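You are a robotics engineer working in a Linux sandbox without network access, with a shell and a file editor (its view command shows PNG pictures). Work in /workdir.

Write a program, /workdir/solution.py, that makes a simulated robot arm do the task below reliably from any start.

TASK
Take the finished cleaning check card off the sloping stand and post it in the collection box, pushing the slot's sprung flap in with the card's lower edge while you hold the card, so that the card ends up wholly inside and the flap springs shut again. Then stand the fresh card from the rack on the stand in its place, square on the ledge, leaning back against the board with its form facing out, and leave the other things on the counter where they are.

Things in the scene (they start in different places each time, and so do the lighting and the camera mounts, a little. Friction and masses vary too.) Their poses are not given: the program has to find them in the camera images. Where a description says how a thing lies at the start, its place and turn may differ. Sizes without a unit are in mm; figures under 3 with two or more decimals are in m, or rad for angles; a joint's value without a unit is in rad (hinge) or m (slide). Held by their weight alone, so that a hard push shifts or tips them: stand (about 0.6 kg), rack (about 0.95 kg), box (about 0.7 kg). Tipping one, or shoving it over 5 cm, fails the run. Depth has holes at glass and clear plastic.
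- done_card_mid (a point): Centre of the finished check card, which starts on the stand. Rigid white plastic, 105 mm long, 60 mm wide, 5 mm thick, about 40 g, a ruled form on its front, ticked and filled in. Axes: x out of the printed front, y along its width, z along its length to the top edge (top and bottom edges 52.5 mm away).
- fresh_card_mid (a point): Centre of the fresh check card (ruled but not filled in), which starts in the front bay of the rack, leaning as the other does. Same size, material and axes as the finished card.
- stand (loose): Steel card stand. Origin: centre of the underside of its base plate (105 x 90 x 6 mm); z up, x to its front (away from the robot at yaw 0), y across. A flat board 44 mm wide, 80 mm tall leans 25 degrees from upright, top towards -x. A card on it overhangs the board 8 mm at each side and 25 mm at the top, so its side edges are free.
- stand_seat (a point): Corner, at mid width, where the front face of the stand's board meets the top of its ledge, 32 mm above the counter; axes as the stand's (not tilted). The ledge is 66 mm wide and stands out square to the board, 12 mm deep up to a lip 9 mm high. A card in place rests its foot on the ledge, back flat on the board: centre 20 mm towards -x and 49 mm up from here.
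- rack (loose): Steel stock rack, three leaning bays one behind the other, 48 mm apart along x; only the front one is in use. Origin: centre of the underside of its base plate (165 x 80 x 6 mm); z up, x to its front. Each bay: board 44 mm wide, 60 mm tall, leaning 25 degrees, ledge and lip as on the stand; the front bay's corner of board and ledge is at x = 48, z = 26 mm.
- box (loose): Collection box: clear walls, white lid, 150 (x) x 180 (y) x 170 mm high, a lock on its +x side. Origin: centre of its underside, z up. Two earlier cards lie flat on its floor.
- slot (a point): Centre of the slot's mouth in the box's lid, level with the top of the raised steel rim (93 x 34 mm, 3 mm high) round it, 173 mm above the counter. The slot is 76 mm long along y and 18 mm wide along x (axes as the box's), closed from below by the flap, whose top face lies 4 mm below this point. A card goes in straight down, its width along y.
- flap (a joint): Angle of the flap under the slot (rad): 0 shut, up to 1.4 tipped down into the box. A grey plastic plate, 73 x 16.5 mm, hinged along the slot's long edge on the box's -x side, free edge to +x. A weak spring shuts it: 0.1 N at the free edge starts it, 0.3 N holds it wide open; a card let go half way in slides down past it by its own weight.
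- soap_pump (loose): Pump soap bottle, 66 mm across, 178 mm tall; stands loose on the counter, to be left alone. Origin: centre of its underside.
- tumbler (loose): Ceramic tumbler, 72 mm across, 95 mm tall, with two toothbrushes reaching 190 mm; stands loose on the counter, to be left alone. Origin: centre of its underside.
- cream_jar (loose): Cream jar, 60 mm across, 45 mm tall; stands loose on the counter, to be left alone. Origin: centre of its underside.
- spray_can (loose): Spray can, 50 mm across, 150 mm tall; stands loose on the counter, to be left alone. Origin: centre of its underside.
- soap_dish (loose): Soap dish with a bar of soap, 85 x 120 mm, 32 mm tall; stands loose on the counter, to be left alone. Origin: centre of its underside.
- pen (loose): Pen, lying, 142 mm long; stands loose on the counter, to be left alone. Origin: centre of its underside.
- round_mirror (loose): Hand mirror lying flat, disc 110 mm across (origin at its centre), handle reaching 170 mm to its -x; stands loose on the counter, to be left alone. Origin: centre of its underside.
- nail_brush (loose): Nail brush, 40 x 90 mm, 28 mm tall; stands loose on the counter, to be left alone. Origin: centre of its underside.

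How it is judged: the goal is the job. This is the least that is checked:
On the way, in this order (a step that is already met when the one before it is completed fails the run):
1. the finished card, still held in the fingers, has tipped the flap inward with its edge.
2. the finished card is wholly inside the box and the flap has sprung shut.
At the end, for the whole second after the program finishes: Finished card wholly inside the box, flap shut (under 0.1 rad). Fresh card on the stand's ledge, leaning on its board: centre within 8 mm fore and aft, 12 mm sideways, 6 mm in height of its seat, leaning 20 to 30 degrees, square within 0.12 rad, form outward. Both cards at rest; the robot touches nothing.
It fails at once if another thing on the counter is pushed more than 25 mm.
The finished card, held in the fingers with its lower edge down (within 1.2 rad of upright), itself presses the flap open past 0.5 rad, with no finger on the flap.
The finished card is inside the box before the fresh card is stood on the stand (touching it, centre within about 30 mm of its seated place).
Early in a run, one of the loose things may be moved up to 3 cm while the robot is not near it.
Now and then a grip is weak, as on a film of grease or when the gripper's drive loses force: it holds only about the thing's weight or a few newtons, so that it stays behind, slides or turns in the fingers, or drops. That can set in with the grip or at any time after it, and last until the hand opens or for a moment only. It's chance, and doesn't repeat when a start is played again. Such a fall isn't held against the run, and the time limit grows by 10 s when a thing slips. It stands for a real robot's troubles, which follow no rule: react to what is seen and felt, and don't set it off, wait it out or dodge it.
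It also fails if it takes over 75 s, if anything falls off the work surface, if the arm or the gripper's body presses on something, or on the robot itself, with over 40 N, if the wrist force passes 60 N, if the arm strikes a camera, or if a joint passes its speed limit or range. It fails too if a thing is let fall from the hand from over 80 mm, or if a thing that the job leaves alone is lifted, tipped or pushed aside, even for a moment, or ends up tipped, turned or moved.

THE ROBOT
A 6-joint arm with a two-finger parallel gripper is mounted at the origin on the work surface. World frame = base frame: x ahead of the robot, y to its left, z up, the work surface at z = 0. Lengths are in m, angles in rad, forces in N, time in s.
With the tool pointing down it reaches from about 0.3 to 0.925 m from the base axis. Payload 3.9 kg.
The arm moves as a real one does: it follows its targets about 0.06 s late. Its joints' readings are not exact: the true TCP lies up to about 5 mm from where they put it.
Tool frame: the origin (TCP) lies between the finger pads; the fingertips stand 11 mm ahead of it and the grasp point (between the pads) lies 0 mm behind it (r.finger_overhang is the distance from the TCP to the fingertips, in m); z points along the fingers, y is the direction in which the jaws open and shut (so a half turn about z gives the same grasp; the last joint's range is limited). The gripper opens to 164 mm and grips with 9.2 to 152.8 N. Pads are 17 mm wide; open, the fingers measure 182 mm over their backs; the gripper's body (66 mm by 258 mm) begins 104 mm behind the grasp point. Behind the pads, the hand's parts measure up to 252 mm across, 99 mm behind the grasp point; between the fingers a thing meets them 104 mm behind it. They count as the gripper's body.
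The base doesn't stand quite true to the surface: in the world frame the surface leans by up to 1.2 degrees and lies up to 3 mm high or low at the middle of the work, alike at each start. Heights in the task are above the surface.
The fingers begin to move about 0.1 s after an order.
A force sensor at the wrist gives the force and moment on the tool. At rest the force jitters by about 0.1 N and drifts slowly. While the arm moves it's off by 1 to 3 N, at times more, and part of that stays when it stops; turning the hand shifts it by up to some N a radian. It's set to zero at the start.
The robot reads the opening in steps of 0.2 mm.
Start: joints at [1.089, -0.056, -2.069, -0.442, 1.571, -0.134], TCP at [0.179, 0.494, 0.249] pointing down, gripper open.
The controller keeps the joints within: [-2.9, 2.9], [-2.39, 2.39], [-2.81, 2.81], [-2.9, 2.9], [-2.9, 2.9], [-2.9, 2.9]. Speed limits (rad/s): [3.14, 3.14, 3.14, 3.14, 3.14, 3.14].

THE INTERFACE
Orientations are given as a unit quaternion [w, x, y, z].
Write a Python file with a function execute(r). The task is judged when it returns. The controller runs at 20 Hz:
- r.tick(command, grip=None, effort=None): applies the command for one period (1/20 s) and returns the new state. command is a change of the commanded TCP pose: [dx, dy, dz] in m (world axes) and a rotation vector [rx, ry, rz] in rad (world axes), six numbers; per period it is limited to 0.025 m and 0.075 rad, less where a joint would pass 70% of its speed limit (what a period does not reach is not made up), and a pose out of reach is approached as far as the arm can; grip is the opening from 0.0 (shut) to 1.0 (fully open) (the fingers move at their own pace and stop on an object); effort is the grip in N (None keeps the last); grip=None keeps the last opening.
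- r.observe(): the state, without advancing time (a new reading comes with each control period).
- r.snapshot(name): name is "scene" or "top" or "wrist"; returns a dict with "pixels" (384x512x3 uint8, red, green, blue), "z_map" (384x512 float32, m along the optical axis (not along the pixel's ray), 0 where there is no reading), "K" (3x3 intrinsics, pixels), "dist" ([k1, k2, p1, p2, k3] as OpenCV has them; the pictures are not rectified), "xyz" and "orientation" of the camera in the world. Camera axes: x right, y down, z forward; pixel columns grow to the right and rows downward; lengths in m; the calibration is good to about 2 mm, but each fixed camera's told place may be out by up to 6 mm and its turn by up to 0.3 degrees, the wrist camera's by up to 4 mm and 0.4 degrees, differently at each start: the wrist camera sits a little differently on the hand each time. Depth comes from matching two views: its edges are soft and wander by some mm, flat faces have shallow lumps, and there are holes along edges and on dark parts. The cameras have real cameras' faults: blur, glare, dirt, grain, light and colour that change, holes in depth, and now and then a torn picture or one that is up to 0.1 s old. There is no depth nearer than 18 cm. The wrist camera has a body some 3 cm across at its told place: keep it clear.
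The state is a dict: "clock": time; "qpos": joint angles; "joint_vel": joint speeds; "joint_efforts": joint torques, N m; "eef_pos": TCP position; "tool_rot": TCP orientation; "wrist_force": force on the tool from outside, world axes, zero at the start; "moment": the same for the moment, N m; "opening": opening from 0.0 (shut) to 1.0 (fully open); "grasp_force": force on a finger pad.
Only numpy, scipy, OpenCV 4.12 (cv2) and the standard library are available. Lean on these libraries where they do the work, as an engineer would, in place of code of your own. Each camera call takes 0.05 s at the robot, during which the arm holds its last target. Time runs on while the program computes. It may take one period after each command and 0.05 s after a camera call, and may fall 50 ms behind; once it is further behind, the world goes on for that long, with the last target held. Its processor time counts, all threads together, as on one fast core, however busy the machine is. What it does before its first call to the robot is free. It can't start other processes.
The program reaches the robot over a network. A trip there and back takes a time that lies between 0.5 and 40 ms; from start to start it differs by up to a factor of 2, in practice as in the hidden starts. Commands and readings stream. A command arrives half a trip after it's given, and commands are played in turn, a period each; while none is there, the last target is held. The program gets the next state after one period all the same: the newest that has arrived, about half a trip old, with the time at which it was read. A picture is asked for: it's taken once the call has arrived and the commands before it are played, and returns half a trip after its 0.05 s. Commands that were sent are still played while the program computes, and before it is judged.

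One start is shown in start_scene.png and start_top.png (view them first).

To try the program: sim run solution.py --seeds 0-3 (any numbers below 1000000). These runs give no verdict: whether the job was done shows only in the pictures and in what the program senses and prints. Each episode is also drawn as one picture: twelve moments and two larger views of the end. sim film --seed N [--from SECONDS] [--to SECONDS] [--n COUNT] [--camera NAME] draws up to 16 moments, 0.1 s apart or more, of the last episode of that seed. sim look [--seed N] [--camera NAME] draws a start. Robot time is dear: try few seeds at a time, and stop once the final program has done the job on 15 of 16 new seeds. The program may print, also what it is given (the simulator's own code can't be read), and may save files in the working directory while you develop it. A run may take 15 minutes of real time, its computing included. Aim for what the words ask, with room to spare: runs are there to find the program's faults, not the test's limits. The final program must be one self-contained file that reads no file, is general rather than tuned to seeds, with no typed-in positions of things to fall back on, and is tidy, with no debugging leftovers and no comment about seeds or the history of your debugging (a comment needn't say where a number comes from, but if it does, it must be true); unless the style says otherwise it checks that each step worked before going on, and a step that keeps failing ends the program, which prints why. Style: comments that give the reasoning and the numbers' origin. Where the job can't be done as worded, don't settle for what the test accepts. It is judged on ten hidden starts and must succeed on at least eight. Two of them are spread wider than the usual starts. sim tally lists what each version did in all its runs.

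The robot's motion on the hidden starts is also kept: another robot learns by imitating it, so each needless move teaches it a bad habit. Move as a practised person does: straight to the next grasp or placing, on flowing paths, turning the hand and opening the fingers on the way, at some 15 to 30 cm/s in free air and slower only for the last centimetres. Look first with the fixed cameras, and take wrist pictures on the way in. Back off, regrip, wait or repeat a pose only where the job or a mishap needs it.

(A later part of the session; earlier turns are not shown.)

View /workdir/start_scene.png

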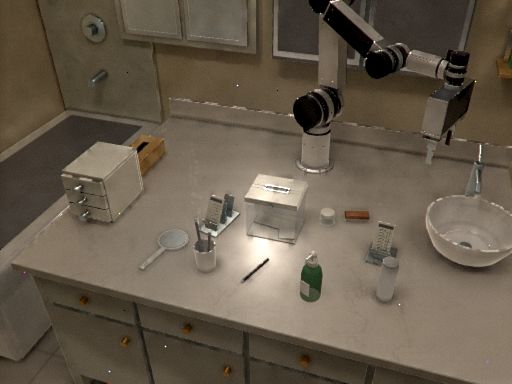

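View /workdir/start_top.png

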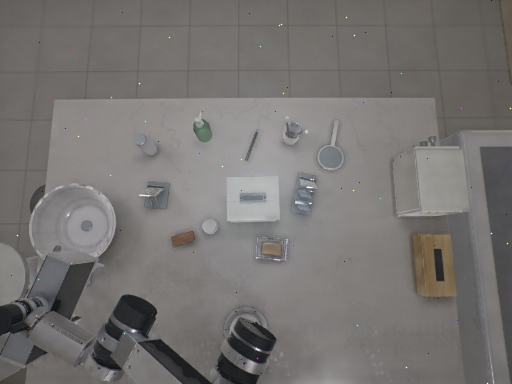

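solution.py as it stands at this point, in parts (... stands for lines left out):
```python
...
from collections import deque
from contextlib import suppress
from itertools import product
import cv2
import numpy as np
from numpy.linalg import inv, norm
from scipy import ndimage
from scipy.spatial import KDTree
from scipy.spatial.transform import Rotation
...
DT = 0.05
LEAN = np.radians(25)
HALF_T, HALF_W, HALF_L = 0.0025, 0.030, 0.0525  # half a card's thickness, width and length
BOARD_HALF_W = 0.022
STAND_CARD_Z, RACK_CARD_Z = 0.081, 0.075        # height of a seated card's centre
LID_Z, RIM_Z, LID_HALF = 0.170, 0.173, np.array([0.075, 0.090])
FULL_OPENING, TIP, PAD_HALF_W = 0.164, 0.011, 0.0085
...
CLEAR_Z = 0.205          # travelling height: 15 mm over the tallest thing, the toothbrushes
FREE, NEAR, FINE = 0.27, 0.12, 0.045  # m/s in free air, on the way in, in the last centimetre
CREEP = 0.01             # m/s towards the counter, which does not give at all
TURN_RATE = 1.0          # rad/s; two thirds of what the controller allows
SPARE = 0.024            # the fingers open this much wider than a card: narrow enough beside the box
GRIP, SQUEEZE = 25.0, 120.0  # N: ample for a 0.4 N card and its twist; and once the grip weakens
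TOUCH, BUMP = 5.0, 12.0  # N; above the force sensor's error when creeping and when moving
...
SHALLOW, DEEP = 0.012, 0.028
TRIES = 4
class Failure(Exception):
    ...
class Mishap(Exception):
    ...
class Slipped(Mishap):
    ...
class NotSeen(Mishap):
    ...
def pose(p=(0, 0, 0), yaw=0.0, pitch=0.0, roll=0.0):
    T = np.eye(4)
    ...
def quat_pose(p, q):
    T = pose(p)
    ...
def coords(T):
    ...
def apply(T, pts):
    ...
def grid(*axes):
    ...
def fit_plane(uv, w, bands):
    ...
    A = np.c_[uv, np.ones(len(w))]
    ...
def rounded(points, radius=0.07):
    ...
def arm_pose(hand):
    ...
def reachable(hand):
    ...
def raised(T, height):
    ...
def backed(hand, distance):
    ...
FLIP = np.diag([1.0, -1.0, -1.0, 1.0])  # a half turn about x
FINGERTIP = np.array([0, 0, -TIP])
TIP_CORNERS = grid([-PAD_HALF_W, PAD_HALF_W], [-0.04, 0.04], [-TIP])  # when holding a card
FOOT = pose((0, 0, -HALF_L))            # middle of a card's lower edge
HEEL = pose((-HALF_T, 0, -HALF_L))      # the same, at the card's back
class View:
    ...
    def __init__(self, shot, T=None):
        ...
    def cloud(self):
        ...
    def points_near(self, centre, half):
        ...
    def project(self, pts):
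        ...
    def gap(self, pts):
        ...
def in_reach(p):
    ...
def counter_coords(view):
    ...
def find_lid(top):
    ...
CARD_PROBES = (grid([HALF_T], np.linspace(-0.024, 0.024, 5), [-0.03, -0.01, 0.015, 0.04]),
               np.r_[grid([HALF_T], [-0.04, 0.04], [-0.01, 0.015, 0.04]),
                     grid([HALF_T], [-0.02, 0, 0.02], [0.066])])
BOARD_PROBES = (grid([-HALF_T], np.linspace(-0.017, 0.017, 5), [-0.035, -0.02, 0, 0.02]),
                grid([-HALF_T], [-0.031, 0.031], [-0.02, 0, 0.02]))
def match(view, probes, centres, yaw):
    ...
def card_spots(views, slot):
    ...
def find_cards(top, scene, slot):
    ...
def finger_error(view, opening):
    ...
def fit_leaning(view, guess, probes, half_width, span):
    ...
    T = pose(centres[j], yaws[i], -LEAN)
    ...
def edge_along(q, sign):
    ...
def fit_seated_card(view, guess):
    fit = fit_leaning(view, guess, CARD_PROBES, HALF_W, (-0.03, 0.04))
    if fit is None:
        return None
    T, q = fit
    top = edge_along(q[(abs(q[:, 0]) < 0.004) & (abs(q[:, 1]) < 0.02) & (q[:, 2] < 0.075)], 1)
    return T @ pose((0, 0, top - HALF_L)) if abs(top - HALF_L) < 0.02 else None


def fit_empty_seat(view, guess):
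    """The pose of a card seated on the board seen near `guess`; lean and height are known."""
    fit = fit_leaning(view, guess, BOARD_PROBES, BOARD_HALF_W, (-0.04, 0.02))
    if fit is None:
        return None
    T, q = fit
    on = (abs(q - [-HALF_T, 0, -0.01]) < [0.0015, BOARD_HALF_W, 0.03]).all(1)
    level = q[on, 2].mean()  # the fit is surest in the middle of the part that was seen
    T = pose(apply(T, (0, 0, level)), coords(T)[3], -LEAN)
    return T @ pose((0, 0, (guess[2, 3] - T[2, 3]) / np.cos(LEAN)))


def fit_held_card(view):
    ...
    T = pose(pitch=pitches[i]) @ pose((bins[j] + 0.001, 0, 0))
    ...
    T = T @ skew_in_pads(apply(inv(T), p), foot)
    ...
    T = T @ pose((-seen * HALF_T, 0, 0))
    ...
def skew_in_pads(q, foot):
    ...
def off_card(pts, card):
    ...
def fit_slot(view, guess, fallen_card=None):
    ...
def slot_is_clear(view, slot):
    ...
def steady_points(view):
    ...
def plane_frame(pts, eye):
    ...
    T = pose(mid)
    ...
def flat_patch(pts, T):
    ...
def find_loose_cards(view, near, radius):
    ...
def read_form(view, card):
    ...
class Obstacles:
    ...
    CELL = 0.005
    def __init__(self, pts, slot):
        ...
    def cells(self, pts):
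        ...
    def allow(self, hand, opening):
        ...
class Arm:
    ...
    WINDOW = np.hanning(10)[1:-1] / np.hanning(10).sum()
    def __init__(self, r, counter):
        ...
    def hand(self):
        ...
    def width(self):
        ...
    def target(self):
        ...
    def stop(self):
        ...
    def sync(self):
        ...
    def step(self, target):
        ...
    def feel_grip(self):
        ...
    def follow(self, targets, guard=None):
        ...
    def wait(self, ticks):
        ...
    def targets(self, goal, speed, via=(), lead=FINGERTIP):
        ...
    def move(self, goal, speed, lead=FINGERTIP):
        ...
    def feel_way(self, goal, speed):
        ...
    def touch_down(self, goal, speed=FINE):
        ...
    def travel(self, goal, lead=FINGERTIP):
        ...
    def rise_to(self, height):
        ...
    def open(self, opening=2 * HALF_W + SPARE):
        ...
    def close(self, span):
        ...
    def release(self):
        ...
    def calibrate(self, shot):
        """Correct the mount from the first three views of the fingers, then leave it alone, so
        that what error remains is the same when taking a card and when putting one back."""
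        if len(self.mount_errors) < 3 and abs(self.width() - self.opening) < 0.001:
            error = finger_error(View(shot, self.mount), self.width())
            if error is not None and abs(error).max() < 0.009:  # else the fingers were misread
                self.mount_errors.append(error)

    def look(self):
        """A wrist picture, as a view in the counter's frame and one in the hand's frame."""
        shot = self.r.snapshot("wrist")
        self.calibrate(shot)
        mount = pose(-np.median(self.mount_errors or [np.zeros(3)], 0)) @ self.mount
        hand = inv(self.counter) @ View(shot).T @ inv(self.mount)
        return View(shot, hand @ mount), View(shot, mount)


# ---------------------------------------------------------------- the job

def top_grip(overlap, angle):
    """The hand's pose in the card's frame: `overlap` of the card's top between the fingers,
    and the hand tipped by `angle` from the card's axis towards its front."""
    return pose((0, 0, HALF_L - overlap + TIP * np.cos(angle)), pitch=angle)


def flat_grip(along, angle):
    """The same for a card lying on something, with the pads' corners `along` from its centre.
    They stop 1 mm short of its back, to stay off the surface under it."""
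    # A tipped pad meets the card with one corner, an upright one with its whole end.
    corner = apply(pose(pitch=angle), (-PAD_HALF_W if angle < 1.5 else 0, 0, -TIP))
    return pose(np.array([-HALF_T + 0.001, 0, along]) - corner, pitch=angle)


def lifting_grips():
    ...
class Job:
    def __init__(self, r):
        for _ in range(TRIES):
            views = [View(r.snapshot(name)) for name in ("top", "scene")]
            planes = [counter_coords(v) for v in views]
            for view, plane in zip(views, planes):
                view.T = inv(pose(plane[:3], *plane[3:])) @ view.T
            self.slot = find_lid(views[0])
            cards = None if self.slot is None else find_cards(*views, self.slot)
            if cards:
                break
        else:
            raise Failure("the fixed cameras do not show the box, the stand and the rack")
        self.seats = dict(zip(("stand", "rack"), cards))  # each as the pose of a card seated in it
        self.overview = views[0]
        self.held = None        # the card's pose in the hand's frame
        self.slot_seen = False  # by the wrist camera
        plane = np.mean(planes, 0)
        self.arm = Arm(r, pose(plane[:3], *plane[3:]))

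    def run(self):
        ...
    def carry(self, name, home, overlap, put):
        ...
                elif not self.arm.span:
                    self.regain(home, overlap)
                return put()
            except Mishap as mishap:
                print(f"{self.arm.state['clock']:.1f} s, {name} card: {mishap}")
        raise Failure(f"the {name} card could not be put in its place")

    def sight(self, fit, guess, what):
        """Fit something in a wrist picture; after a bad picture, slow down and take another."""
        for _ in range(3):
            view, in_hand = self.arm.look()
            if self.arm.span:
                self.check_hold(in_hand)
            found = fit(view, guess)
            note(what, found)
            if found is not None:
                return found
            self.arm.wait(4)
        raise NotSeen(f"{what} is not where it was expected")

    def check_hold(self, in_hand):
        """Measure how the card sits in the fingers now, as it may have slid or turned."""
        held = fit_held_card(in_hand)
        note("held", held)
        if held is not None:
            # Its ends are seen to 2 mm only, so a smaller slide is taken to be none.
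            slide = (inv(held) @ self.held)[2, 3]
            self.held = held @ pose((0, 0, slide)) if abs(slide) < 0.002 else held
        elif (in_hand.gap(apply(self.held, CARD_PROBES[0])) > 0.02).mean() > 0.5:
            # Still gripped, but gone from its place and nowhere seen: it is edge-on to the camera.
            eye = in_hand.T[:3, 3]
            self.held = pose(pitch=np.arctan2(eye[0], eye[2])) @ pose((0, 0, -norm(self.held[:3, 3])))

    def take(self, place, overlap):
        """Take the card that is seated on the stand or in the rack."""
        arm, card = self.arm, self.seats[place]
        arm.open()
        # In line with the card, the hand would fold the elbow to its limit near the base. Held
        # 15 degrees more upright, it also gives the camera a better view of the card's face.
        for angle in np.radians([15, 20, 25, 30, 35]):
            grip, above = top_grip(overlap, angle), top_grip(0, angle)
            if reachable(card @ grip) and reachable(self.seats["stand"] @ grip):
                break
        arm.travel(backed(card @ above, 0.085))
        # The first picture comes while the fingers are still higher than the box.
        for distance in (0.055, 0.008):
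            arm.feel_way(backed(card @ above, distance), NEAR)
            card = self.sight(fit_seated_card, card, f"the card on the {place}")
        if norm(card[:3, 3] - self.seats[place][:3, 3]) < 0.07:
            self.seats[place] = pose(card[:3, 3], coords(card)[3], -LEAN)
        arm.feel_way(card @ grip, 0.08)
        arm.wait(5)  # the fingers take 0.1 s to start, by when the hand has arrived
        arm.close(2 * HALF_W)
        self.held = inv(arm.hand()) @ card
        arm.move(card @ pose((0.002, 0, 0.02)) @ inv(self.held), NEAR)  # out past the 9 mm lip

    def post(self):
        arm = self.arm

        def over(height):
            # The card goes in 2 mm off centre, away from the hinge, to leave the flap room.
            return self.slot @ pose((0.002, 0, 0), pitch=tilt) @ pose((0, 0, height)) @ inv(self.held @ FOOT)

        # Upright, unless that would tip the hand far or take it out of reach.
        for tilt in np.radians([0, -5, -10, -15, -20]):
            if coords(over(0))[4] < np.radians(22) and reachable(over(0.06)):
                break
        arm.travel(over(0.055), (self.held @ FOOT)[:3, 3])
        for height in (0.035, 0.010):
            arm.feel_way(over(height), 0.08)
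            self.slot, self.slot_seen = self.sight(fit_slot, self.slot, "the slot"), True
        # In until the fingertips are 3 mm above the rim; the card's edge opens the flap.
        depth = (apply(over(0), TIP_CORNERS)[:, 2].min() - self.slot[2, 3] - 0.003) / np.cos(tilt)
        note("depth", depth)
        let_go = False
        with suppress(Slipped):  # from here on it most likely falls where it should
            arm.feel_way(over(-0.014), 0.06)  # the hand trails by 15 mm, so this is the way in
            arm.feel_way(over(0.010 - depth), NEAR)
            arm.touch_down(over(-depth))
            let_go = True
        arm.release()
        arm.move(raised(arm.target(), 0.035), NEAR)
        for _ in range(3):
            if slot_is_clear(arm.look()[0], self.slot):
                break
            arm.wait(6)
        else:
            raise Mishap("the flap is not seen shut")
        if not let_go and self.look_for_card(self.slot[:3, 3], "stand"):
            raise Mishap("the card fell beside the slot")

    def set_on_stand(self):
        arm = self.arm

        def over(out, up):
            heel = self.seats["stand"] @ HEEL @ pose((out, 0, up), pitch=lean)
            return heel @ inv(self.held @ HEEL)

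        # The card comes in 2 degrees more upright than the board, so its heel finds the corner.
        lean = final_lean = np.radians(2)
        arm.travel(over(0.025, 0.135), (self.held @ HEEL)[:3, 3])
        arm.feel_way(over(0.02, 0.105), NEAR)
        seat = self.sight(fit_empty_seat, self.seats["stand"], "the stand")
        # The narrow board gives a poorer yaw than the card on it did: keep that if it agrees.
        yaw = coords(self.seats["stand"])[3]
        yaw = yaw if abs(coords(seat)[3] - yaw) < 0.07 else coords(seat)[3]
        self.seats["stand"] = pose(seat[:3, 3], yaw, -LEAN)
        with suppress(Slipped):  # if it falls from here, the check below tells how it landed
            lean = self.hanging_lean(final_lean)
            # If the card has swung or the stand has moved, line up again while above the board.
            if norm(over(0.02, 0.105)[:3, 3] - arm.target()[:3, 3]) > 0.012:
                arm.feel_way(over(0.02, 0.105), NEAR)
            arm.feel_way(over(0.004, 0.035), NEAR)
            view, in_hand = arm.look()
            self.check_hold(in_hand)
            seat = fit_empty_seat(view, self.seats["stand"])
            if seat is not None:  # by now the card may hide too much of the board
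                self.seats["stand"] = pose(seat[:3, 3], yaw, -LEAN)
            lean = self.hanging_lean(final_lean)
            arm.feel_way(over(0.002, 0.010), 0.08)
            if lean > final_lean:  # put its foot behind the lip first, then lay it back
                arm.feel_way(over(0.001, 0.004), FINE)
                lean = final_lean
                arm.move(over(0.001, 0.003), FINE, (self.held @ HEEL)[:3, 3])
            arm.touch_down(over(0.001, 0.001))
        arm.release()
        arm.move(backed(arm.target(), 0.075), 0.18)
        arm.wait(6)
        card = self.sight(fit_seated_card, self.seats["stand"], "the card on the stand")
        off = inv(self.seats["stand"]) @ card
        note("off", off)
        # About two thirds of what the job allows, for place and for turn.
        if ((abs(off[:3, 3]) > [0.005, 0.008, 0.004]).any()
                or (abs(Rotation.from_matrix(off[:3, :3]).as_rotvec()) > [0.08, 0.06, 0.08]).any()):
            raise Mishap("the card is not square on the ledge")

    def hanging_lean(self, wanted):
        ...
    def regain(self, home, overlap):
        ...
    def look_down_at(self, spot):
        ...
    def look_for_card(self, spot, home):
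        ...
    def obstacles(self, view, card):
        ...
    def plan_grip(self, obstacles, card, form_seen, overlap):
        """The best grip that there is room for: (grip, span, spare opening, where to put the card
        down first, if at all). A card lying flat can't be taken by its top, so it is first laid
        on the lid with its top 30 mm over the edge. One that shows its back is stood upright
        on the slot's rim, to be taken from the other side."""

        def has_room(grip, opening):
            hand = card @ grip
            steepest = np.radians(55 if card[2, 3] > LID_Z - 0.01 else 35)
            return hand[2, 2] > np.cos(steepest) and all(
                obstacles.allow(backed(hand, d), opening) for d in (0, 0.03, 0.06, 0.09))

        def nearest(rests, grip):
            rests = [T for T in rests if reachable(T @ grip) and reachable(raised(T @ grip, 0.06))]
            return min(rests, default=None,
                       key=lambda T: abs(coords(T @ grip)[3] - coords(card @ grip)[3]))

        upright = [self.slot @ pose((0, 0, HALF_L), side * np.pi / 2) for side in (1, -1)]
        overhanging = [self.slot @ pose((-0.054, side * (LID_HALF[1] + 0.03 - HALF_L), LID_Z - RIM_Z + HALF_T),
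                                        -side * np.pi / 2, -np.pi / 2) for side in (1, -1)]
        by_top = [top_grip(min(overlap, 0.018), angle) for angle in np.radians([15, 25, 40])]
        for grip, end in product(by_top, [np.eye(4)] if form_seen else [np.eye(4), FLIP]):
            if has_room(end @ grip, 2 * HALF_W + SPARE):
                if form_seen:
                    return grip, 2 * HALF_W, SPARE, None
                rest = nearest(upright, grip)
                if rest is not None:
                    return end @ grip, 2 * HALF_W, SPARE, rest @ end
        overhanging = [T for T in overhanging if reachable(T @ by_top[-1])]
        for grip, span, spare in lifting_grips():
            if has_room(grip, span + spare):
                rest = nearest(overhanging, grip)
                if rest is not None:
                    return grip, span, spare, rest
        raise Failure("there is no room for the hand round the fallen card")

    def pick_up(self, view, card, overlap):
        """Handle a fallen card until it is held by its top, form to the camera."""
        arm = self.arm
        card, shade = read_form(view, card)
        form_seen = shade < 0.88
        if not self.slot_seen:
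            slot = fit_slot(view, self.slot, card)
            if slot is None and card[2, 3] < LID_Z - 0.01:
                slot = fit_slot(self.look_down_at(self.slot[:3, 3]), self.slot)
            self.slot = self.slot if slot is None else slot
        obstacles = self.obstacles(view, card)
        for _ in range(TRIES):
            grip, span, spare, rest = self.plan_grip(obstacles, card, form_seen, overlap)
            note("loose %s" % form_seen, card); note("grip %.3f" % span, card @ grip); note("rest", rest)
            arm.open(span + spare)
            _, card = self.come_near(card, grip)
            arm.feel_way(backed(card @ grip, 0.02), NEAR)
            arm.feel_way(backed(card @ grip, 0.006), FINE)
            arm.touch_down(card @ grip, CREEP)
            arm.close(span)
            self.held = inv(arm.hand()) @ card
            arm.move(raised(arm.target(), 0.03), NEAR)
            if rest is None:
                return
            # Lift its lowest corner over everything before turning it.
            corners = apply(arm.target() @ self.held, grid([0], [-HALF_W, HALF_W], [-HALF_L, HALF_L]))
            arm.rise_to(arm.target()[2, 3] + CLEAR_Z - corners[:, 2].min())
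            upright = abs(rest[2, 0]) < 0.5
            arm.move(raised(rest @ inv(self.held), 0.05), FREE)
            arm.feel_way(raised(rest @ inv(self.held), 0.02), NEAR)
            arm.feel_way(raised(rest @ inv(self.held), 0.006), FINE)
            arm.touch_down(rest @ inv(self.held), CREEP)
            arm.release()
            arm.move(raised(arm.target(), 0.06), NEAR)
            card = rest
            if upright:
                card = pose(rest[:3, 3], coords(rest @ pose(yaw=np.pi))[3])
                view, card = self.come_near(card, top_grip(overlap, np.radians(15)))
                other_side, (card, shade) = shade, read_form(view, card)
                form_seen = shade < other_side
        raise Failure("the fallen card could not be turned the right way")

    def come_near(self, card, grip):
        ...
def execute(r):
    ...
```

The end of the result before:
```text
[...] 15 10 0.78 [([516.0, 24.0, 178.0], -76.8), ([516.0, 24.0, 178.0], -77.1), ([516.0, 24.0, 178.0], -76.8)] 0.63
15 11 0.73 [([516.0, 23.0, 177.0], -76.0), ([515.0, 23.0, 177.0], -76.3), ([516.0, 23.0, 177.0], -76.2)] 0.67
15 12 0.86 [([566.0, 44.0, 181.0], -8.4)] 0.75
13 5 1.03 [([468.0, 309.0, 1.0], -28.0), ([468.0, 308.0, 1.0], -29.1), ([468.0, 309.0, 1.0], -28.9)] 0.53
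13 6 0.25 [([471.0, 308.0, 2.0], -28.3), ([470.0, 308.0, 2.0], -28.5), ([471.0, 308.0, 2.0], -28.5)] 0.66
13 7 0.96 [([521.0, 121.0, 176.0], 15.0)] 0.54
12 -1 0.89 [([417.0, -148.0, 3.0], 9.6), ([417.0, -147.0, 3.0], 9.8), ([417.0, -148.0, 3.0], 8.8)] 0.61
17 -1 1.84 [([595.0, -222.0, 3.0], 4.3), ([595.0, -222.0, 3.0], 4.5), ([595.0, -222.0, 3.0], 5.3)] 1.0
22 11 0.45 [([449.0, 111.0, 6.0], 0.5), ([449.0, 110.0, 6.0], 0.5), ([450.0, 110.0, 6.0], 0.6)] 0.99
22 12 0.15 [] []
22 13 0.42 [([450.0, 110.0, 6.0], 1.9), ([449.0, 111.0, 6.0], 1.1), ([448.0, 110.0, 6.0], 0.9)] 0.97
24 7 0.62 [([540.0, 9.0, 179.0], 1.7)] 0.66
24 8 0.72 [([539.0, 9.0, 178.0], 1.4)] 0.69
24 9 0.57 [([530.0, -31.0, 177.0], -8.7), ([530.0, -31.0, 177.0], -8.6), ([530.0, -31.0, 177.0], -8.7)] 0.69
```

```bash
cd /workdir; python3 - <<'E'
import re
s=open('solution.py').read()
def rep(a,b):
    global s
    assert s.count(a)==1,(a,s.count(a)); s=s.replace(a,b)
s=re.sub(r'\n *note\(.*','',s)
rep('''        self.held = None        # the card's pose in the hand's frame
        self.slot_seen = False  # by the wrist camera
''','''        self.held = None   # the card's pose in the hand's frame
        self.seen = set()  # the places that the wrist camera has measured
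''')
rep('if not self.slot_seen:','if "slot" not in self.seen:')
i=s.index('    def sight(');j=s.index('    def check_hold')
s=s[:i]+'''    def look(self):
        view, in_hand = self.arm.look()
        if self.arm.span:
            self.check_hold(in_hand)
        return view

    def sight(self, fit, guess, what):
        """Find something in a wrist picture; after a bad picture, slow down and take another."""
        for _ in range(3):
            found = fit(self.look(), guess)
            if found is not None:
                return found
            self.arm.wait(4)
        raise NotSeen(f"{what} is not where it was expected")

    def refine(self, fit, known):
        """A closer picture of something just found, which the hand or the card may now hide."""
        found = fit(self.look(), known)
        return known if found is None else found

'''+s[j:]
rep('''        for distance in (0.055, 0.008):
            arm.feel_way(backed(card @ above, distance), NEAR)
            card = self.sight(fit_seated_card, card, f"the card on the {place}")
        if norm(card[:3, 3] - self.seats[place][:3, 3]) < 0.07:
''','''        arm.feel_way(backed(card @ above, 0.055), NEAR)
        card = self.sight(fit_seated_card, card, f"the card on the {place}")
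        arm.feel_way(backed(card @ above, 0.008), NEAR)
        card = self.refine(fit_seated_card, card)
        if place not in self.seen:  # only an untouched card is sure to be seated
            self.seen.add(place)
''')
rep('''        for height in (0.035, 0.010):
            arm.feel_way(over(height), 0.08)
            self.slot, self.slot_seen = self.sight(fit_slot, self.slot, "the slot"), True
''','''        arm.feel_way(over(0.035), 0.08)
        self.slot = self.sight(fit_slot, self.slot, "the slot")
        self.seen.add("slot")
        arm.feel_way(over(0.010), 0.08)
        self.slot = self.refine(fit_slot, self.slot)
''')
rep('''            view, in_hand = arm.look()
            self.check_hold(in_hand)
            seat = fit_empty_seat(view, self.seats["stand"])
            if seat is not None:  # by now the card may hide too much of the board
                self.seats["stand"] = pose(seat[:3, 3], yaw, -LEAN)
''','''            seat = self.refine(fit_empty_seat, self.seats["stand"])
            self.seats["stand"] = pose(seat[:3, 3], yaw, -LEAN)
''')
rep('''    if fit is None:
        return None
    T, q = fit
    on = (abs''','''    if fit is None:  # glare on the steel leaves holes, which are no sign that it has moved
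        return guess if np.isnan(view.gap(apply(guess, BOARD_PROBES[0]))).mean() > 0.5 else None
    T, q = fit
    on = (abs''')
rep('''            arm.feel_way(raised(rest @ inv(self.held), 0.02), NEAR)
            arm.feel_way(raised(rest @ inv(self.held), 0.006), FINE)
            arm.touch_down(rest @ inv(self.held), CREEP)
''','''            with suppress(Mishap):  # if it meets something early, it is let go there
                arm.feel_way(raised(rest @ inv(self.held), 0.02), NEAR)
                arm.feel_way(raised(rest @ inv(self.held), 0.006), FINE)
                arm.touch_down(rest @ inv(self.held), CREEP)
''')
rep('''        overhanging = [self.slot @ pose((-0.054, side * (LID_HALF[1] + 0.03 - HALF_L), LID_Z - RIM_Z + HALF_T),
                                        -side * np.pi / 2, -np.pi / 2) for side in (1, -1)]
        by_top = [top_grip(min(overlap, 0.018), angle)''','''        beside_rim = np.array([-0.054, LID_HALF[1] + 0.033 - HALF_L, LID_Z - RIM_Z + HALF_T])
        overhanging = [self.slot @ pose(beside_rim * [1, side, 1], -side * np.pi / 2, -np.pi / 2)
                       for side in (1, -1)]
        by_top = [top_grip(min(overlap, 0.016), angle)''')
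rep('its top 30 mm over','its top 33 mm over')
rep('''            raise Mishap("the card fell beside the slot")
''','''            raise Mishap("the card fell beside the slot")
        print("The finished card is posted and the flap is shut.")
''')
rep('''        # About two thirds of what the job allows, for place and for turn.
        if ((abs(off[:3, 3]) > [0.005, 0.008, 0.004]).any()
                or (abs(Rotation.from_matrix(off[:3, :3]).as_rotvec()) > [0.08, 0.06, 0.08]).any()):
            raise Mishap("the card is not square on the ledge")
''','''        shift, turn = off[:3, 3], Rotation.from_matrix(off[:3, :3]).as_rotvec()
        # About two thirds of what the job allows.
        if (abs(shift) > [0.005, 0.008, 0.004]).any() or (abs(turn) > [0.08, 0.06, 0.08]).any():
            raise Mishap("the card is not square on the ledge")
        print(f"The fresh card stands {norm(shift) * 1000:.1f} mm and {norm(turn):.3f} rad off its seat.")
''')
open('solution.py','w').write(s)
E
awk 'length>104{print FILENAME": "FNR": "length}' solution.py; wc -l solution.py; cat solution.py | sed -n '1,140p;560,1000p'
```

```text
solution.py: 886: 109
solution.py: 958: 106
1110 solution.py
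"""Post the finished check card in the box, then stand the fresh card in its place.

Both cards are held by their side edges, which turns the card's face to the wrist camera:
one picture then shows both how the card sits in the fingers and where it has to go.
Everything is found by its shape in depth, because light and colour change too much.

Poses are 4x4 matrices in the counter's frame (z = height above the counter). The "hand" frame
is the tool frame turned half round its x axis, so that its axes run like a held card's:
x to the camera's side, y along the jaws, z from the fingertips up to the wrist.
"""
from collections import deque
from contextlib import suppress
from itertools import product

import cv2
import numpy as np
from numpy.linalg import inv, norm
from scipy import ndimage
from scipy.spatial import KDTree
from scipy.spatial.transform import Rotation

# ---- Sizes from the task's description (m, rad) ----
DT = 0.05
LEAN = np.radians(25)
HALF_T, HALF_W, HALF_L = 0.0025, 0.030, 0.0525  # half a card's thickness, width and length
BOARD_HALF_W = 0.022
STAND_CARD_Z, RACK_CARD_Z = 0.081, 0.075        # height of a seated card's centre
LID_Z, RIM_Z, LID_HALF = 0.170, 0.173, np.array([0.075, 0.090])
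FULL_OPENING, TIP, PAD_HALF_W = 0.164, 0.011, 0.0085

# ---- Choices ----
CLEAR_Z = 0.205          # travelling height: 15 mm over the tallest thing, the toothbrushes
FREE, NEAR, FINE = 0.27, 0.12, 0.045  # m/s in free air, on the way in, in the last centimetre
CREEP = 0.01             # m/s towards the counter, which does not give at all
TURN_RATE = 1.0          # rad/s; two thirds of what the controller allows
SPARE = 0.024            # the fingers open this much wider than a card: narrow enough beside the box
GRIP, SQUEEZE = 25.0, 120.0  # N: ample for a 0.4 N card and its twist; and once the grip weakens
TOUCH, BUMP = 5.0, 12.0  # N; above the force sensor's error when creeping and when moving
# Length of card between the fingers. The finished card is held by its very top, so that it can
# be lowered until it has under 80 mm left to fall onto the cards in the box. The fresh one is
# held as deep as leaves the hand's body above the box and the things near the rack.
SHALLOW, DEEP = 0.012, 0.028
TRIES = 4


class Failure(Exception):
    """The job can't go on."""


class Mishap(Exception):
    """One try at a step failed."""


class Slipped(Mishap):
    """The card has left the fingers."""


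class NotSeen(Mishap):
    """The wrist camera does not show a thing where it was expected."""


# ---------------------------------------------------------------- geometry

def pose(p=(0, 0, 0), yaw=0.0, pitch=0.0, roll=0.0):
    T = np.eye(4)
    T[:3, :3] = Rotation.from_euler("ZYX", [yaw, pitch, roll]).as_matrix()
    T[:3, 3] = p
    return T


def quat_pose(p, q):
    T = pose(p)
    T[:3, :3] = Rotation.from_quat(q, scalar_first=True).as_matrix()
    return T


def coords(T):
    """x, y, z, yaw, pitch, roll. Yaw is kept within half a turn of the bearing from the base,
    so that blending two of these never winds the last joint through its limit."""
    yaw, pitch, roll = Rotation.from_matrix(T[:3, :3]).as_euler("ZYX")
    bearing = np.arctan2(T[1, 3], T[0, 3])
    return np.r_[T[:3, 3], bearing + (yaw - bearing + np.pi) % (2 * np.pi) - np.pi, pitch, roll]


def apply(T, pts):
    return np.asarray(pts) @ T[:3, :3].T + T[:3, 3]


def grid(*axes):
    return np.stack(np.meshgrid(*axes, indexing="ij"), -1).reshape(-1, len(axes))


def fit_plane(uv, w, bands):
    """w = a u + b v + c, refitted to the points within each narrower band."""
    A = np.c_[uv, np.ones(len(w))]
    keep = np.ones(len(w), bool)
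    for band in bands:
        abc = np.linalg.lstsq(A[keep], w[keep], rcond=None)[0]
        keep = abs(w - A @ abc) < band
    return abc


def rounded(points, radius=0.07):
    """A polyline with its corners rounded by quadratic Bezier curves."""
    t = np.linspace(0, 1, 12)[:, None]
    out = [points[0]]
    for i in range(1, len(points) - 1):
        ends = []
        for j in (i - 1, i + 1):
            leg = points[j] - points[i]
            share = 1.0 if j in (0, len(points) - 1) else 0.5
            ends.append(points[i] + leg * min(share, radius / max(norm(leg), 1e-9)))
        out.extend((1 - t) ** 2 * ends[0] + 2 * t * (1 - t) * points[i] + t ** 2 * ends[1])
    return np.array(out + [points[-1]])


def arm_pose(hand):
    """The wrist's centre and the joint before it, and whether the arm can take this pose with
    room to spare. The link lengths were fitted to the robot's own joint and TCP readings."""
    shoulder_z, upper, fore, wrist_link, side, tool = 0.2735, 0.423, 0.3556, 0.2226, 0.0702, 0.2943
    wrist = apply(hand, (0, 0, tool))
    base = np.arctan2(wrist[1], wrist[0]) - np.arcsin(min(side / norm(wrist[:2]), 1))
    out = np.array([np.cos(base), np.sin(base), 0])
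    tilt = np.arctan2(hand[:3, 2] @ out, hand[2, 2])
    link = np.cos(tilt) * out - [0, 0, np.sin(tilt)]
    joint4 = wrist - wrist_link * link
    reach, rise = joint4 @ out, joint4[2] - shoulder_z
    cos_elbow = (reach ** 2 + rise ** 2 - upper ** 2 - fore ** 2) / (2 * upper * fore)
    last = np.arctan2(link @ hand[:3, 1], link @ hand[:3, 0])
    off_base = rise > 0 or reach > 0.16
    return wrist, joint4, np.cos(2.74) < cos_elbow < np.cos(0.45) and abs(last) < 2.8 and off_base


def reachable(hand):
    return arm_pose(hand)[2]


def raised(T, height):
    return pose((0, 0, height)) @ T

        heads = (self.heights > 0.14) & ~ndimage.binary_dilation(on_box, iterations=5)
        bottles = ndimage.distance_transform_edt(~heads) * self.CELL < 0.021
        self.heights[bottles] = np.maximum(self.heights[bottles], 0.14)
        self.heights[on_box] = np.maximum(self.heights[on_box], slot[2, 3] + LID_Z - RIM_Z)
        self.padded = ndimage.maximum_filter(self.heights, 5) + 0.005

    def cells(self, pts):
        ij = np.rint((pts[:, :2] + [0.1, 0.8]) / self.CELL).astype(int)
        return tuple(ij.clip(0, np.array(self.heights.shape) - 1).T)

    def allow(self, hand, opening):
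        wrist, joint4, in_range = arm_pose(hand)
        half = opening / 2
        fingers = grid([-0.0085, 0, 0.0085], [-half - 0.011, -half, half, half + 0.011],
                       np.linspace(-TIP, 0.1, 16))
        body = grid(np.linspace(-0.033, 0.033, 5), np.linspace(-0.129, 0.129, 18), [0.102, 0.15, 0.2])
        camera = grid([0.06, 0.095], [-0.015, 0.015], [0.2, 0.24])
        spread = grid([-0.04, 0, 0.04], [-0.04, 0, 0.04], [-0.065])
        link = (np.linspace(wrist, joint4, 8)[:, None] + spread).reshape(-1, 3)
        fingers, rest = apply(hand, fingers), np.r_[apply(hand, np.r_[body, camera]), link]
        # The fingertips come right down to the surface under the card, so allow for its noise.
        return (in_range and (fingers[:, 2] + 0.003 > self.heights[self.cells(fingers)]).all()
                and (rest[:, 2] > self.padded[self.cells(rest)]).all())


# ---------------------------------------------------------------- moving

class Arm:
    """Moves a target along paths at even speed and commands its running mean over 0.4 s.
    That eases every start, stop and change of goal, so that moves flow into one another."""
    WINDOW = np.hanning(10)[1:-1] / np.hanning(10).sum()

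    def __init__(self, r, counter):
        self.r, self.counter = r, counter
        self.opening, self.effort = FULL_OPENING, GRIP
        self.span = self.gripped_at = None  # set while a card is held
        self.state = r.observe()
        self.forces = deque([self.state["wrist_force"]], 8)
        # The wrist camera's mount as told, read while the arm is still at rest.
        shot = r.snapshot("wrist")
        self.mount = inv(counter @ self.hand()) @ View(shot).T
        self.mount_errors = []
        self.calibrate(shot)
        self.sync()

    def hand(self):
        return inv(self.counter) @ quat_pose(self.state["eef_pos"], self.state["tool_rot"]) @ FLIP

    def width(self):
        return self.state["opening"] * FULL_OPENING

    def target(self):
        return pose(self.trail[-1][:3], *self.trail[-1][3:])

    def stop(self):
        self.trail = deque([coords(self.hand())] * len(self.WINDOW), len(self.WINDOW))

    def sync(self):
        """At rest: take the hand's place as the commanded one, so that no error builds up."""
        self.sent = self.hand()
        self.stop()

    def step(self, target):
        self.trail.append(target)
        mean = self.WINDOW @ np.array(self.trail)
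        old, self.sent = self.counter @ self.sent, pose(mean[:3], *mean[3:])
        new = self.counter @ self.sent
        turn = Rotation.from_matrix(new[:3, :3] @ old[:3, :3].T).as_rotvec()
        self.state = self.r.tick(np.r_[new[:3, 3] - old[:3, 3], turn],
                                 grip=self.opening / FULL_OPENING, effort=self.effort)
        self.forces.append(self.state["wrist_force"])
        if self.span:
            self.feel_grip()

    def feel_grip(self):
        if self.width() < self.span - 0.006:
            velocity = (self.trail[-1] - self.trail[0])[:3] / (DT * (len(self.trail) - 1))
            if velocity[2] < -0.005 and norm(velocity[:2]) < FINE:
                self.stop()  # don't bring the fingers down onto the card
            self.open()
            raise Slipped("the card slipped out of the fingers")
        force = self.state["grasp_force"]
        if force < 0.6 * GRIP and norm(self.hand()[:3, 3] - self.gripped_at) < 0.008:
            self.stop()  # barely lifted, the card is best left where it was and taken afresh
            self.release()
            raise Slipped("the grip went weak")
        if force < 0.8 * GRIP:
            self.effort = SQUEEZE

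    def follow(self, targets, guard=None):
        """Returns False if the hand met a force over `guard`; it then stays where it is."""
        before = np.median(self.forces, 0)
        for target in targets:
            self.step(target)
            if guard and norm(self.forces[-1] - before) > guard:
                self.stop()
                return False
        return True

    def wait(self, ticks):
        self.follow([self.trail[-1]] * ticks)

    def targets(self, goal, speed, via=(), lead=FINGERTIP):
        """One target per period up to `goal`, the hand's point `lead` rounding the points `via`."""
        start, end = self.trail[-1], coords(goal)
        path = rounded([apply(self.target(), lead), *via, apply(goal, lead)])
        along = np.r_[0, np.cumsum(norm(np.diff(path, axis=0), axis=1))]
        ticks = max(1, round(max(along[-1] / speed, norm(end[3:] - start[3:]) / TURN_RATE) / DT))
        share = np.arange(1, ticks + 1) / ticks
        angles = start[3:] + np.outer(share, end[3:] - start[3:])
        points = np.transpose([np.interp(share * along[-1], along, c) for c in path.T])
        return list(np.c_[points - Rotation.from_euler("ZYX", angles).apply(lead), angles])

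    def move(self, goal, speed, lead=FINGERTIP):
        """Returns with the hand still about 0.25 s behind, ready for the next move."""
        self.follow(self.targets(goal, speed, lead=lead))

    def feel_way(self, goal, speed):
        """The same, among things that the hand might run into."""
        if not self.follow(self.targets(goal, speed), BUMP):
            raise Mishap("the hand ran into something")

    def touch_down(self, goal, speed=FINE):
        """Ease to `goal` and come to rest. A touch in the last 5 mm counts as being there."""
        if not self.follow(self.targets(goal, speed) + [coords(goal)] * 6, TOUCH):
            if norm(self.hand()[:3, 3] - goal[:3, 3]) > 0.005:
                raise Mishap("the way down is blocked")
            self.move(raised(self.target(), 0.001), FINE)  # take the load off
            self.wait(6)

    def travel(self, goal, lead=FINGERTIP):
        """Go to `goal` with the hand's point `lead` passing over everything on the counter."""
        a, b = apply(self.target(), lead), apply(goal, lead)
        via = []
        if norm(a[:2] - b[:2]) > 0.06:
            via = [np.r_[p[:2], CLEAR_Z] for p in (a, b) if p[2] < CLEAR_Z - 0.002]
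            # The elbow folds up near the base, so a chord that passes too close is bowed out.
            mid = (a + b) / 2
            wanted = min(norm(a[:2]), norm(b[:2]), 0.42)
            if norm(mid[:2]) < wanted - 0.01:
                bow = np.r_[mid[:2] * wanted / norm(mid[:2]), max(mid[2], CLEAR_Z)]
                via.insert(int(a[2] < CLEAR_Z - 0.002), bow)
        self.follow(self.targets(goal, FREE, via, lead))

    def rise_to(self, height):
        """Straight up, without turning, until the TCP is at least this high."""
        if self.trail[-1][2] < height:
            self.move(raised(self.target(), height - self.trail[-1][2]), FREE)

    def open(self, opening=2 * HALF_W + SPARE):
        self.span, self.opening, self.effort = None, opening, GRIP

    def close(self, span):
        opened, self.opening = self.opening, 0.0
        for _ in range(20):
            self.wait(1)
            if self.state["grasp_force"] > 0.9 * GRIP or self.width() < span - 0.006:
                break
        self.sync()
        if not span - 0.004 < self.width() < opened - 0.008 or self.state["grasp_force"] < GRIP / 2:
            self.open(opened)
            self.wait(6)
            raise Slipped("the fingers got no firm hold of the card's edges")
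        self.span, self.gripped_at = span, self.hand()[:3, 3]

    def release(self):
        self.open(self.width() + SPARE if self.span else self.opening)
        for _ in range(TRIES):
            for _ in range(8):
                self.wait(1)
                if self.width() > self.opening - 0.7 * SPARE:
                    return
            self.move(raised(self.target(), 0.003), FINE)  # a fingertip has caught on something
        raise Failure("the fingers do not open")

    def calibrate(self, shot):
        """Correct the mount from the first three views of the fingers, then leave it alone, so
        that what error remains is the same when taking a card and when putting one back."""
        if len(self.mount_errors) < 3 and abs(self.width() - self.opening) < 0.001:
            error = finger_error(View(shot, self.mount), self.width())
            if error is not None and abs(error).max() < 0.009:  # else the fingers were misread
                self.mount_errors.append(error)

    def look(self):
        """A wrist picture, as a view in the counter's frame and one in the hand's frame."""
        shot = self.r.snapshot("wrist")
        self.calibrate(shot)
        mount = pose(-np.median(self.mount_errors or [np.zeros(3)], 0)) @ self.mount
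        hand = inv(self.counter) @ View(shot).T @ inv(self.mount)
        return View(shot, hand @ mount), View(shot, mount)


# ---------------------------------------------------------------- the job

def top_grip(overlap, angle):
    """The hand's pose in the card's frame: `overlap` of the card's top between the fingers,
    and the hand tipped by `angle` from the card's axis towards its front."""
    return pose((0, 0, HALF_L - overlap + TIP * np.cos(angle)), pitch=angle)


def flat_grip(along, angle):
    """The same for a card lying on something, with the pads' corners `along` from its centre.
    They stop 1 mm short of its back, to stay off the surface under it."""
    # A tipped pad meets the card with one corner, an upright one with its whole end.
    corner = apply(pose(pitch=angle), (-PAD_HALF_W if angle < 1.5 else 0, 0, -TIP))
    return pose(np.array([-HALF_T + 0.001, 0, along]) - corner, pitch=angle)


def lifting_grips():
    """Ways to lift a fallen card, the squarest and most central first: (grip, span of the card
    between the pads, spare opening). The jaws go across its width or its length. A skewed
    grip holds it by the pads' edges, but lets the hand's long body lie parallel to a wall."""
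    grips = []
    for quarters, degrees, skew, along, spare in product(
            (0, 2, 1, -1), (90, 75, 60, 45), (0, 10, -10, 20, -20, 30, -30),
            np.arange(-4, 5) * 0.011, (SPARE, SPARE / 2)):
        half_span, half_edge = (HALF_L, HALF_W) if quarters % 2 else (HALF_W, HALF_L)
        turn = np.radians(skew)
        if abs(along) + half_span * np.tan(abs(turn)) > half_edge - 0.005 or (skew and degrees < 90):
            continue
        grip = (pose(roll=quarters * np.pi / 2) @ pose((0, 0, along), roll=turn)
                @ flat_grip(0, np.radians(degrees)))
        wider = 2 * (half_span / np.cos(turn) - half_span + PAD_HALF_W * np.tan(abs(turn)))
        cost = abs(skew) / 10 + abs(along) / 0.02 + (90 - degrees) / 30 + (spare < SPARE)
        grips.append((cost, grip, 2 * half_span, spare + wider))
    return [g[1:] for g in sorted(grips, key=lambda g: g[0])]


class Job:
    def __init__(self, r):
        for _ in range(TRIES):
            views = [View(r.snapshot(name)) for name in ("top", "scene")]
            planes = [counter_coords(v) for v in views]
            for view, plane in zip(views, planes):
                view.T = inv(pose(plane[:3], *plane[3:])) @ view.T
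            self.slot = find_lid(views[0])
            cards = None if self.slot is None else find_cards(*views, self.slot)
            if cards:
                break
        else:
            raise Failure("the fixed cameras do not show the box, the stand and the rack")
        self.seats = dict(zip(("stand", "rack"), cards))  # each as the pose of a card seated in it
        self.overview = views[0]
        self.held = None   # the card's pose in the hand's frame
        self.seen = set()  # the places that the wrist camera has measured
        plane = np.mean(planes, 0)
        self.arm = Arm(r, pose(plane[:3], *plane[3:]))

    def run(self):
        self.carry("finished", "stand", SHALLOW, self.post)
        self.carry("fresh", "rack", DEEP, self.set_on_stand)

    def carry(self, name, home, overlap, put):
        for attempt in range(TRIES + 1):
            try:
                if attempt == 0:
                    self.take(home, overlap)
                elif not self.arm.span:
                    self.regain(home, overlap)
                return put()
            except Mishap as mishap:
                print(f"{self.arm.state['clock']:.1f} s, {name} card: {mishap}")
        raise Failure(f"the {name} card could not be put in its place")

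    def look(self):
        view, in_hand = self.arm.look()
        if self.arm.span:
            self.check_hold(in_hand)
        return view

    def sight(self, fit, guess, what):
        """Find something in a wrist picture; after a bad picture, slow down and take another."""
        for _ in range(3):
            found = fit(self.look(), guess)
            if found is not None:
                return found
            self.arm.wait(4)
        raise NotSeen(f"{what} is not where it was expected")

    def refine(self, fit, known):
        """A closer picture of something just found, which the hand or the card may now hide."""
        found = fit(self.look(), known)
        return known if found is None else found

    def check_hold(self, in_hand):
        """Measure how the card sits in the fingers now, as it may have slid or turned."""
        held = fit_held_card(in_hand)
        if held is not None:
            # Its ends are seen to 2 mm only, so a smaller slide is taken to be none.
            slide = (inv(held) @ self.held)[2, 3]
            self.held = held @ pose((0, 0, slide)) if abs(slide) < 0.002 else held
        elif (in_hand.gap(apply(self.held, CARD_PROBES[0])) > 0.02).mean() > 0.5:
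            # Still gripped, but gone from its place and nowhere seen: it is edge-on to the camera.
            eye = in_hand.T[:3, 3]
            self.held = pose(pitch=np.arctan2(eye[0], eye[2])) @ pose((0, 0, -norm(self.held[:3, 3])))

    def take(self, place, overlap):
        """Take the card that is seated on the stand or in the rack."""
        arm, card = self.arm, self.seats[place]
        arm.open()
        # In line with the card, the hand would fold the elbow to its limit near the base. Held
        # 15 degrees more upright, it also gives the camera a better view of the card's face.
        for angle in np.radians([15, 20, 25, 30, 35]):
            grip, above = top_grip(overlap, angle), top_grip(0, angle)
            if reachable(card @ grip) and reachable(self.seats["stand"] @ grip):
                break
        arm.travel(backed(card @ above, 0.085))
        # The first picture comes while the fingers are still higher than the box.
        arm.feel_way(backed(card @ above, 0.055), NEAR)
        card = self.sight(fit_seated_card, card, f"the card on the {place}")
        arm.feel_way(backed(card @ above, 0.008), NEAR)
        card = self.refine(fit_seated_card, card)
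        if place not in self.seen:  # only an untouched card is sure to be seated
            self.seen.add(place)
            self.seats[place] = pose(card[:3, 3], coords(card)[3], -LEAN)
        arm.feel_way(card @ grip, 0.08)
        arm.wait(5)  # the fingers take 0.1 s to start, by when the hand has arrived
        arm.close(2 * HALF_W)
        self.held = inv(arm.hand()) @ card
        arm.move(card @ pose((0.002, 0, 0.02)) @ inv(self.held), NEAR)  # out past the 9 mm lip

    def post(self):
        arm = self.arm

        def over(height):
            # The card goes in 2 mm off centre, away from the hinge, to leave the flap room.
            return self.slot @ pose((0.002, 0, 0), pitch=tilt) @ pose((0, 0, height)) @ inv(self.held @ FOOT)

        # Upright, unless that would tip the hand far or take it out of reach.
        for tilt in np.radians([0, -5, -10, -15, -20]):
            if coords(over(0))[4] < np.radians(22) and reachable(over(0.06)):
                break
        arm.travel(over(0.055), (self.held @ FOOT)[:3, 3])
        arm.feel_way(over(0.035), 0.08)
        self.slot = self.sight(fit_slot, self.slot, "the slot")
        self.seen.add("slot")
        arm.feel_way(over(0.010), 0.08)
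        self.slot = self.refine(fit_slot, self.slot)
        # In until the fingertips are 3 mm above the rim; the card's edge opens the flap.
        depth = (apply(over(0), TIP_CORNERS)[:, 2].min() - self.slot[2, 3] - 0.003) / np.cos(tilt)
        let_go = False
        with suppress(Slipped):  # from here on it most likely falls where it should
            arm.feel_way(over(-0.014), 0.06)  # the hand trails by 15 mm, so this is the way in
            arm.feel_way(over(0.010 - depth), NEAR)
            arm.touch_down(over(-depth))
            let_go = True
        arm.release()
        arm.move(raised(arm.target(), 0.035), NEAR)
        for _ in range(3):
            if slot_is_clear(arm.look()[0], self.slot):
                break
            arm.wait(6)
        else:
            raise Mishap("the flap is not seen shut")
        if not let_go and self.look_for_card(self.slot[:3, 3], "stand"):
            raise Mishap("the card fell beside the slot")
        print("The finished card is posted and the flap is shut.")

    def set_on_stand(self):
        arm = self.arm

        def over(out, up):
            heel = self.seats["stand"] @ HEEL @ pose((out, 0, up), pitch=lean)
            return heel @ inv(self.held @ HEEL)

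        # The card comes in 2 degrees more upright than the board, so its heel finds the corner.
        lean = final_lean = np.radians(2)
        arm.travel(over(0.025, 0.135), (self.held @ HEEL)[:3, 3])
        arm.feel_way(over(0.02, 0.105), NEAR)
        seat = self.sight(fit_empty_seat, self.seats["stand"], "the stand")
        # The narrow board gives a poorer yaw than the card on it did: keep that if it agrees.
        yaw = coords(self.seats["stand"])[3]
        yaw = yaw if abs(coords(seat)[3] - yaw) < 0.07 else coords(seat)[3]
        self.seats["stand"] = pose(seat[:3, 3], yaw, -LEAN)
        with suppress(Slipped):  # if it falls from here, the check below tells how it landed
            lean = self.hanging_lean(final_lean)
            # If the card has swung or the stand has moved, line up again while above the board.
            if norm(over(0.02, 0.105)[:3, 3] - arm.target()[:3, 3]) > 0.012:
                arm.feel_way(over(0.02, 0.105), NEAR)
            arm.feel_way(over(0.004, 0.035), NEAR)
            seat = self.refine(fit_empty_seat, self.seats["stand"])
            self.seats["stand"] = pose(seat[:3, 3], yaw, -LEAN)
            lean = self.hanging_lean(final_lean)
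            arm.feel_way(over(0.002, 0.010), 0.08)
            if lean > final_lean:  # put its foot behind the lip first, then lay it back
                arm.feel_way(over(0.001, 0.004), FINE)
                lean = final_lean
                arm.move(over(0.001, 0.003), FINE, (self.held @ HEEL)[:3, 3])
            arm.touch_down(over(0.001, 0.001))
        arm.release()
        arm.move(backed(arm.target(), 0.075), 0.18)
        arm.wait(6)
        card = self.sight(fit_seated_card, self.seats["stand"], "the card on the stand")
        off = inv(self.seats["stand"]) @ card
        shift, turn = off[:3, 3], Rotation.from_matrix(off[:3, :3]).as_rotvec()
        # About two thirds of what the job allows.
        if (abs(shift) > [0.005, 0.008, 0.004]).any() or (abs(turn) > [0.08, 0.06, 0.08]).any():
            raise Mishap("the card is not square on the ledge")
        print(f"The fresh card stands {norm(shift) * 1000:.1f} mm and {norm(turn):.3f} rad off its seat.")

    def hanging_lean(self, wanted):
        """How far from the board's lean to bring the card in. One that has swung upright in a
        weak grip would not follow the hand if it were tipped, so it is brought in as it hangs."""
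        now = coords(self.arm.target() @ self.held)[4] + LEAN
        return min(now, LEAN) if now > wanted + 0.1 else wanted

    # ---- getting a lost card back ----

    def regain(self, home, overlap):
        arm = self.arm
        arm.open()
        lost_at = arm.target()[:3, 3]
        for place in dict.fromkeys((home, "stand")):
            if norm(lost_at[:2] - self.seats[place][:2, 3]) < 0.07:
                with suppress(NotSeen):
                    return self.take(place, overlap)
        for offset in ((0, 0, 0), (-0.13, 0, 0), (0, 0.17, 0), (0.16, 0, 0), (0, -0.17, 0)):
            found = self.look_for_card(lost_at + offset, home)
            if found:
                return self.pick_up(*found, overlap)
        raise Failure("the fallen card is nowhere to be seen")

    def look_down_at(self, spot):
        xy = spot[:2] - [0.07, 0]  # the camera's clear view is centred this far ahead of the fingers
        self.arm.rise_to(CLEAR_Z + 0.02)
        self.arm.move(pose((*xy * np.clip(norm(xy), 0.36, 0.8) / norm(xy), 0.27)), FREE)
        self.arm.wait(8)
        return self.arm.look()[0]

    def look_for_card(self, spot, home):
        """The wrist view from above `spot` and the lost card in it, or None."""
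        view = self.look_down_at(spot)
        for card in find_loose_cards(view, spot, 0.25):
            if home == "rack" or norm(card[:3, 3] - self.seats["rack"][:3, 3]) > 0.045:
                return view, card  # else it is the fresh card, still waiting in the rack
        return None

    def obstacles(self, view, card):
        """From the top camera's first picture, less the cards in it, and this wrist view."""
        far = self.overview.points_near((0.55, 0, 0.11), (0.6, 0.8, 0.09))
        for place in (card, *self.seats.values()):
```

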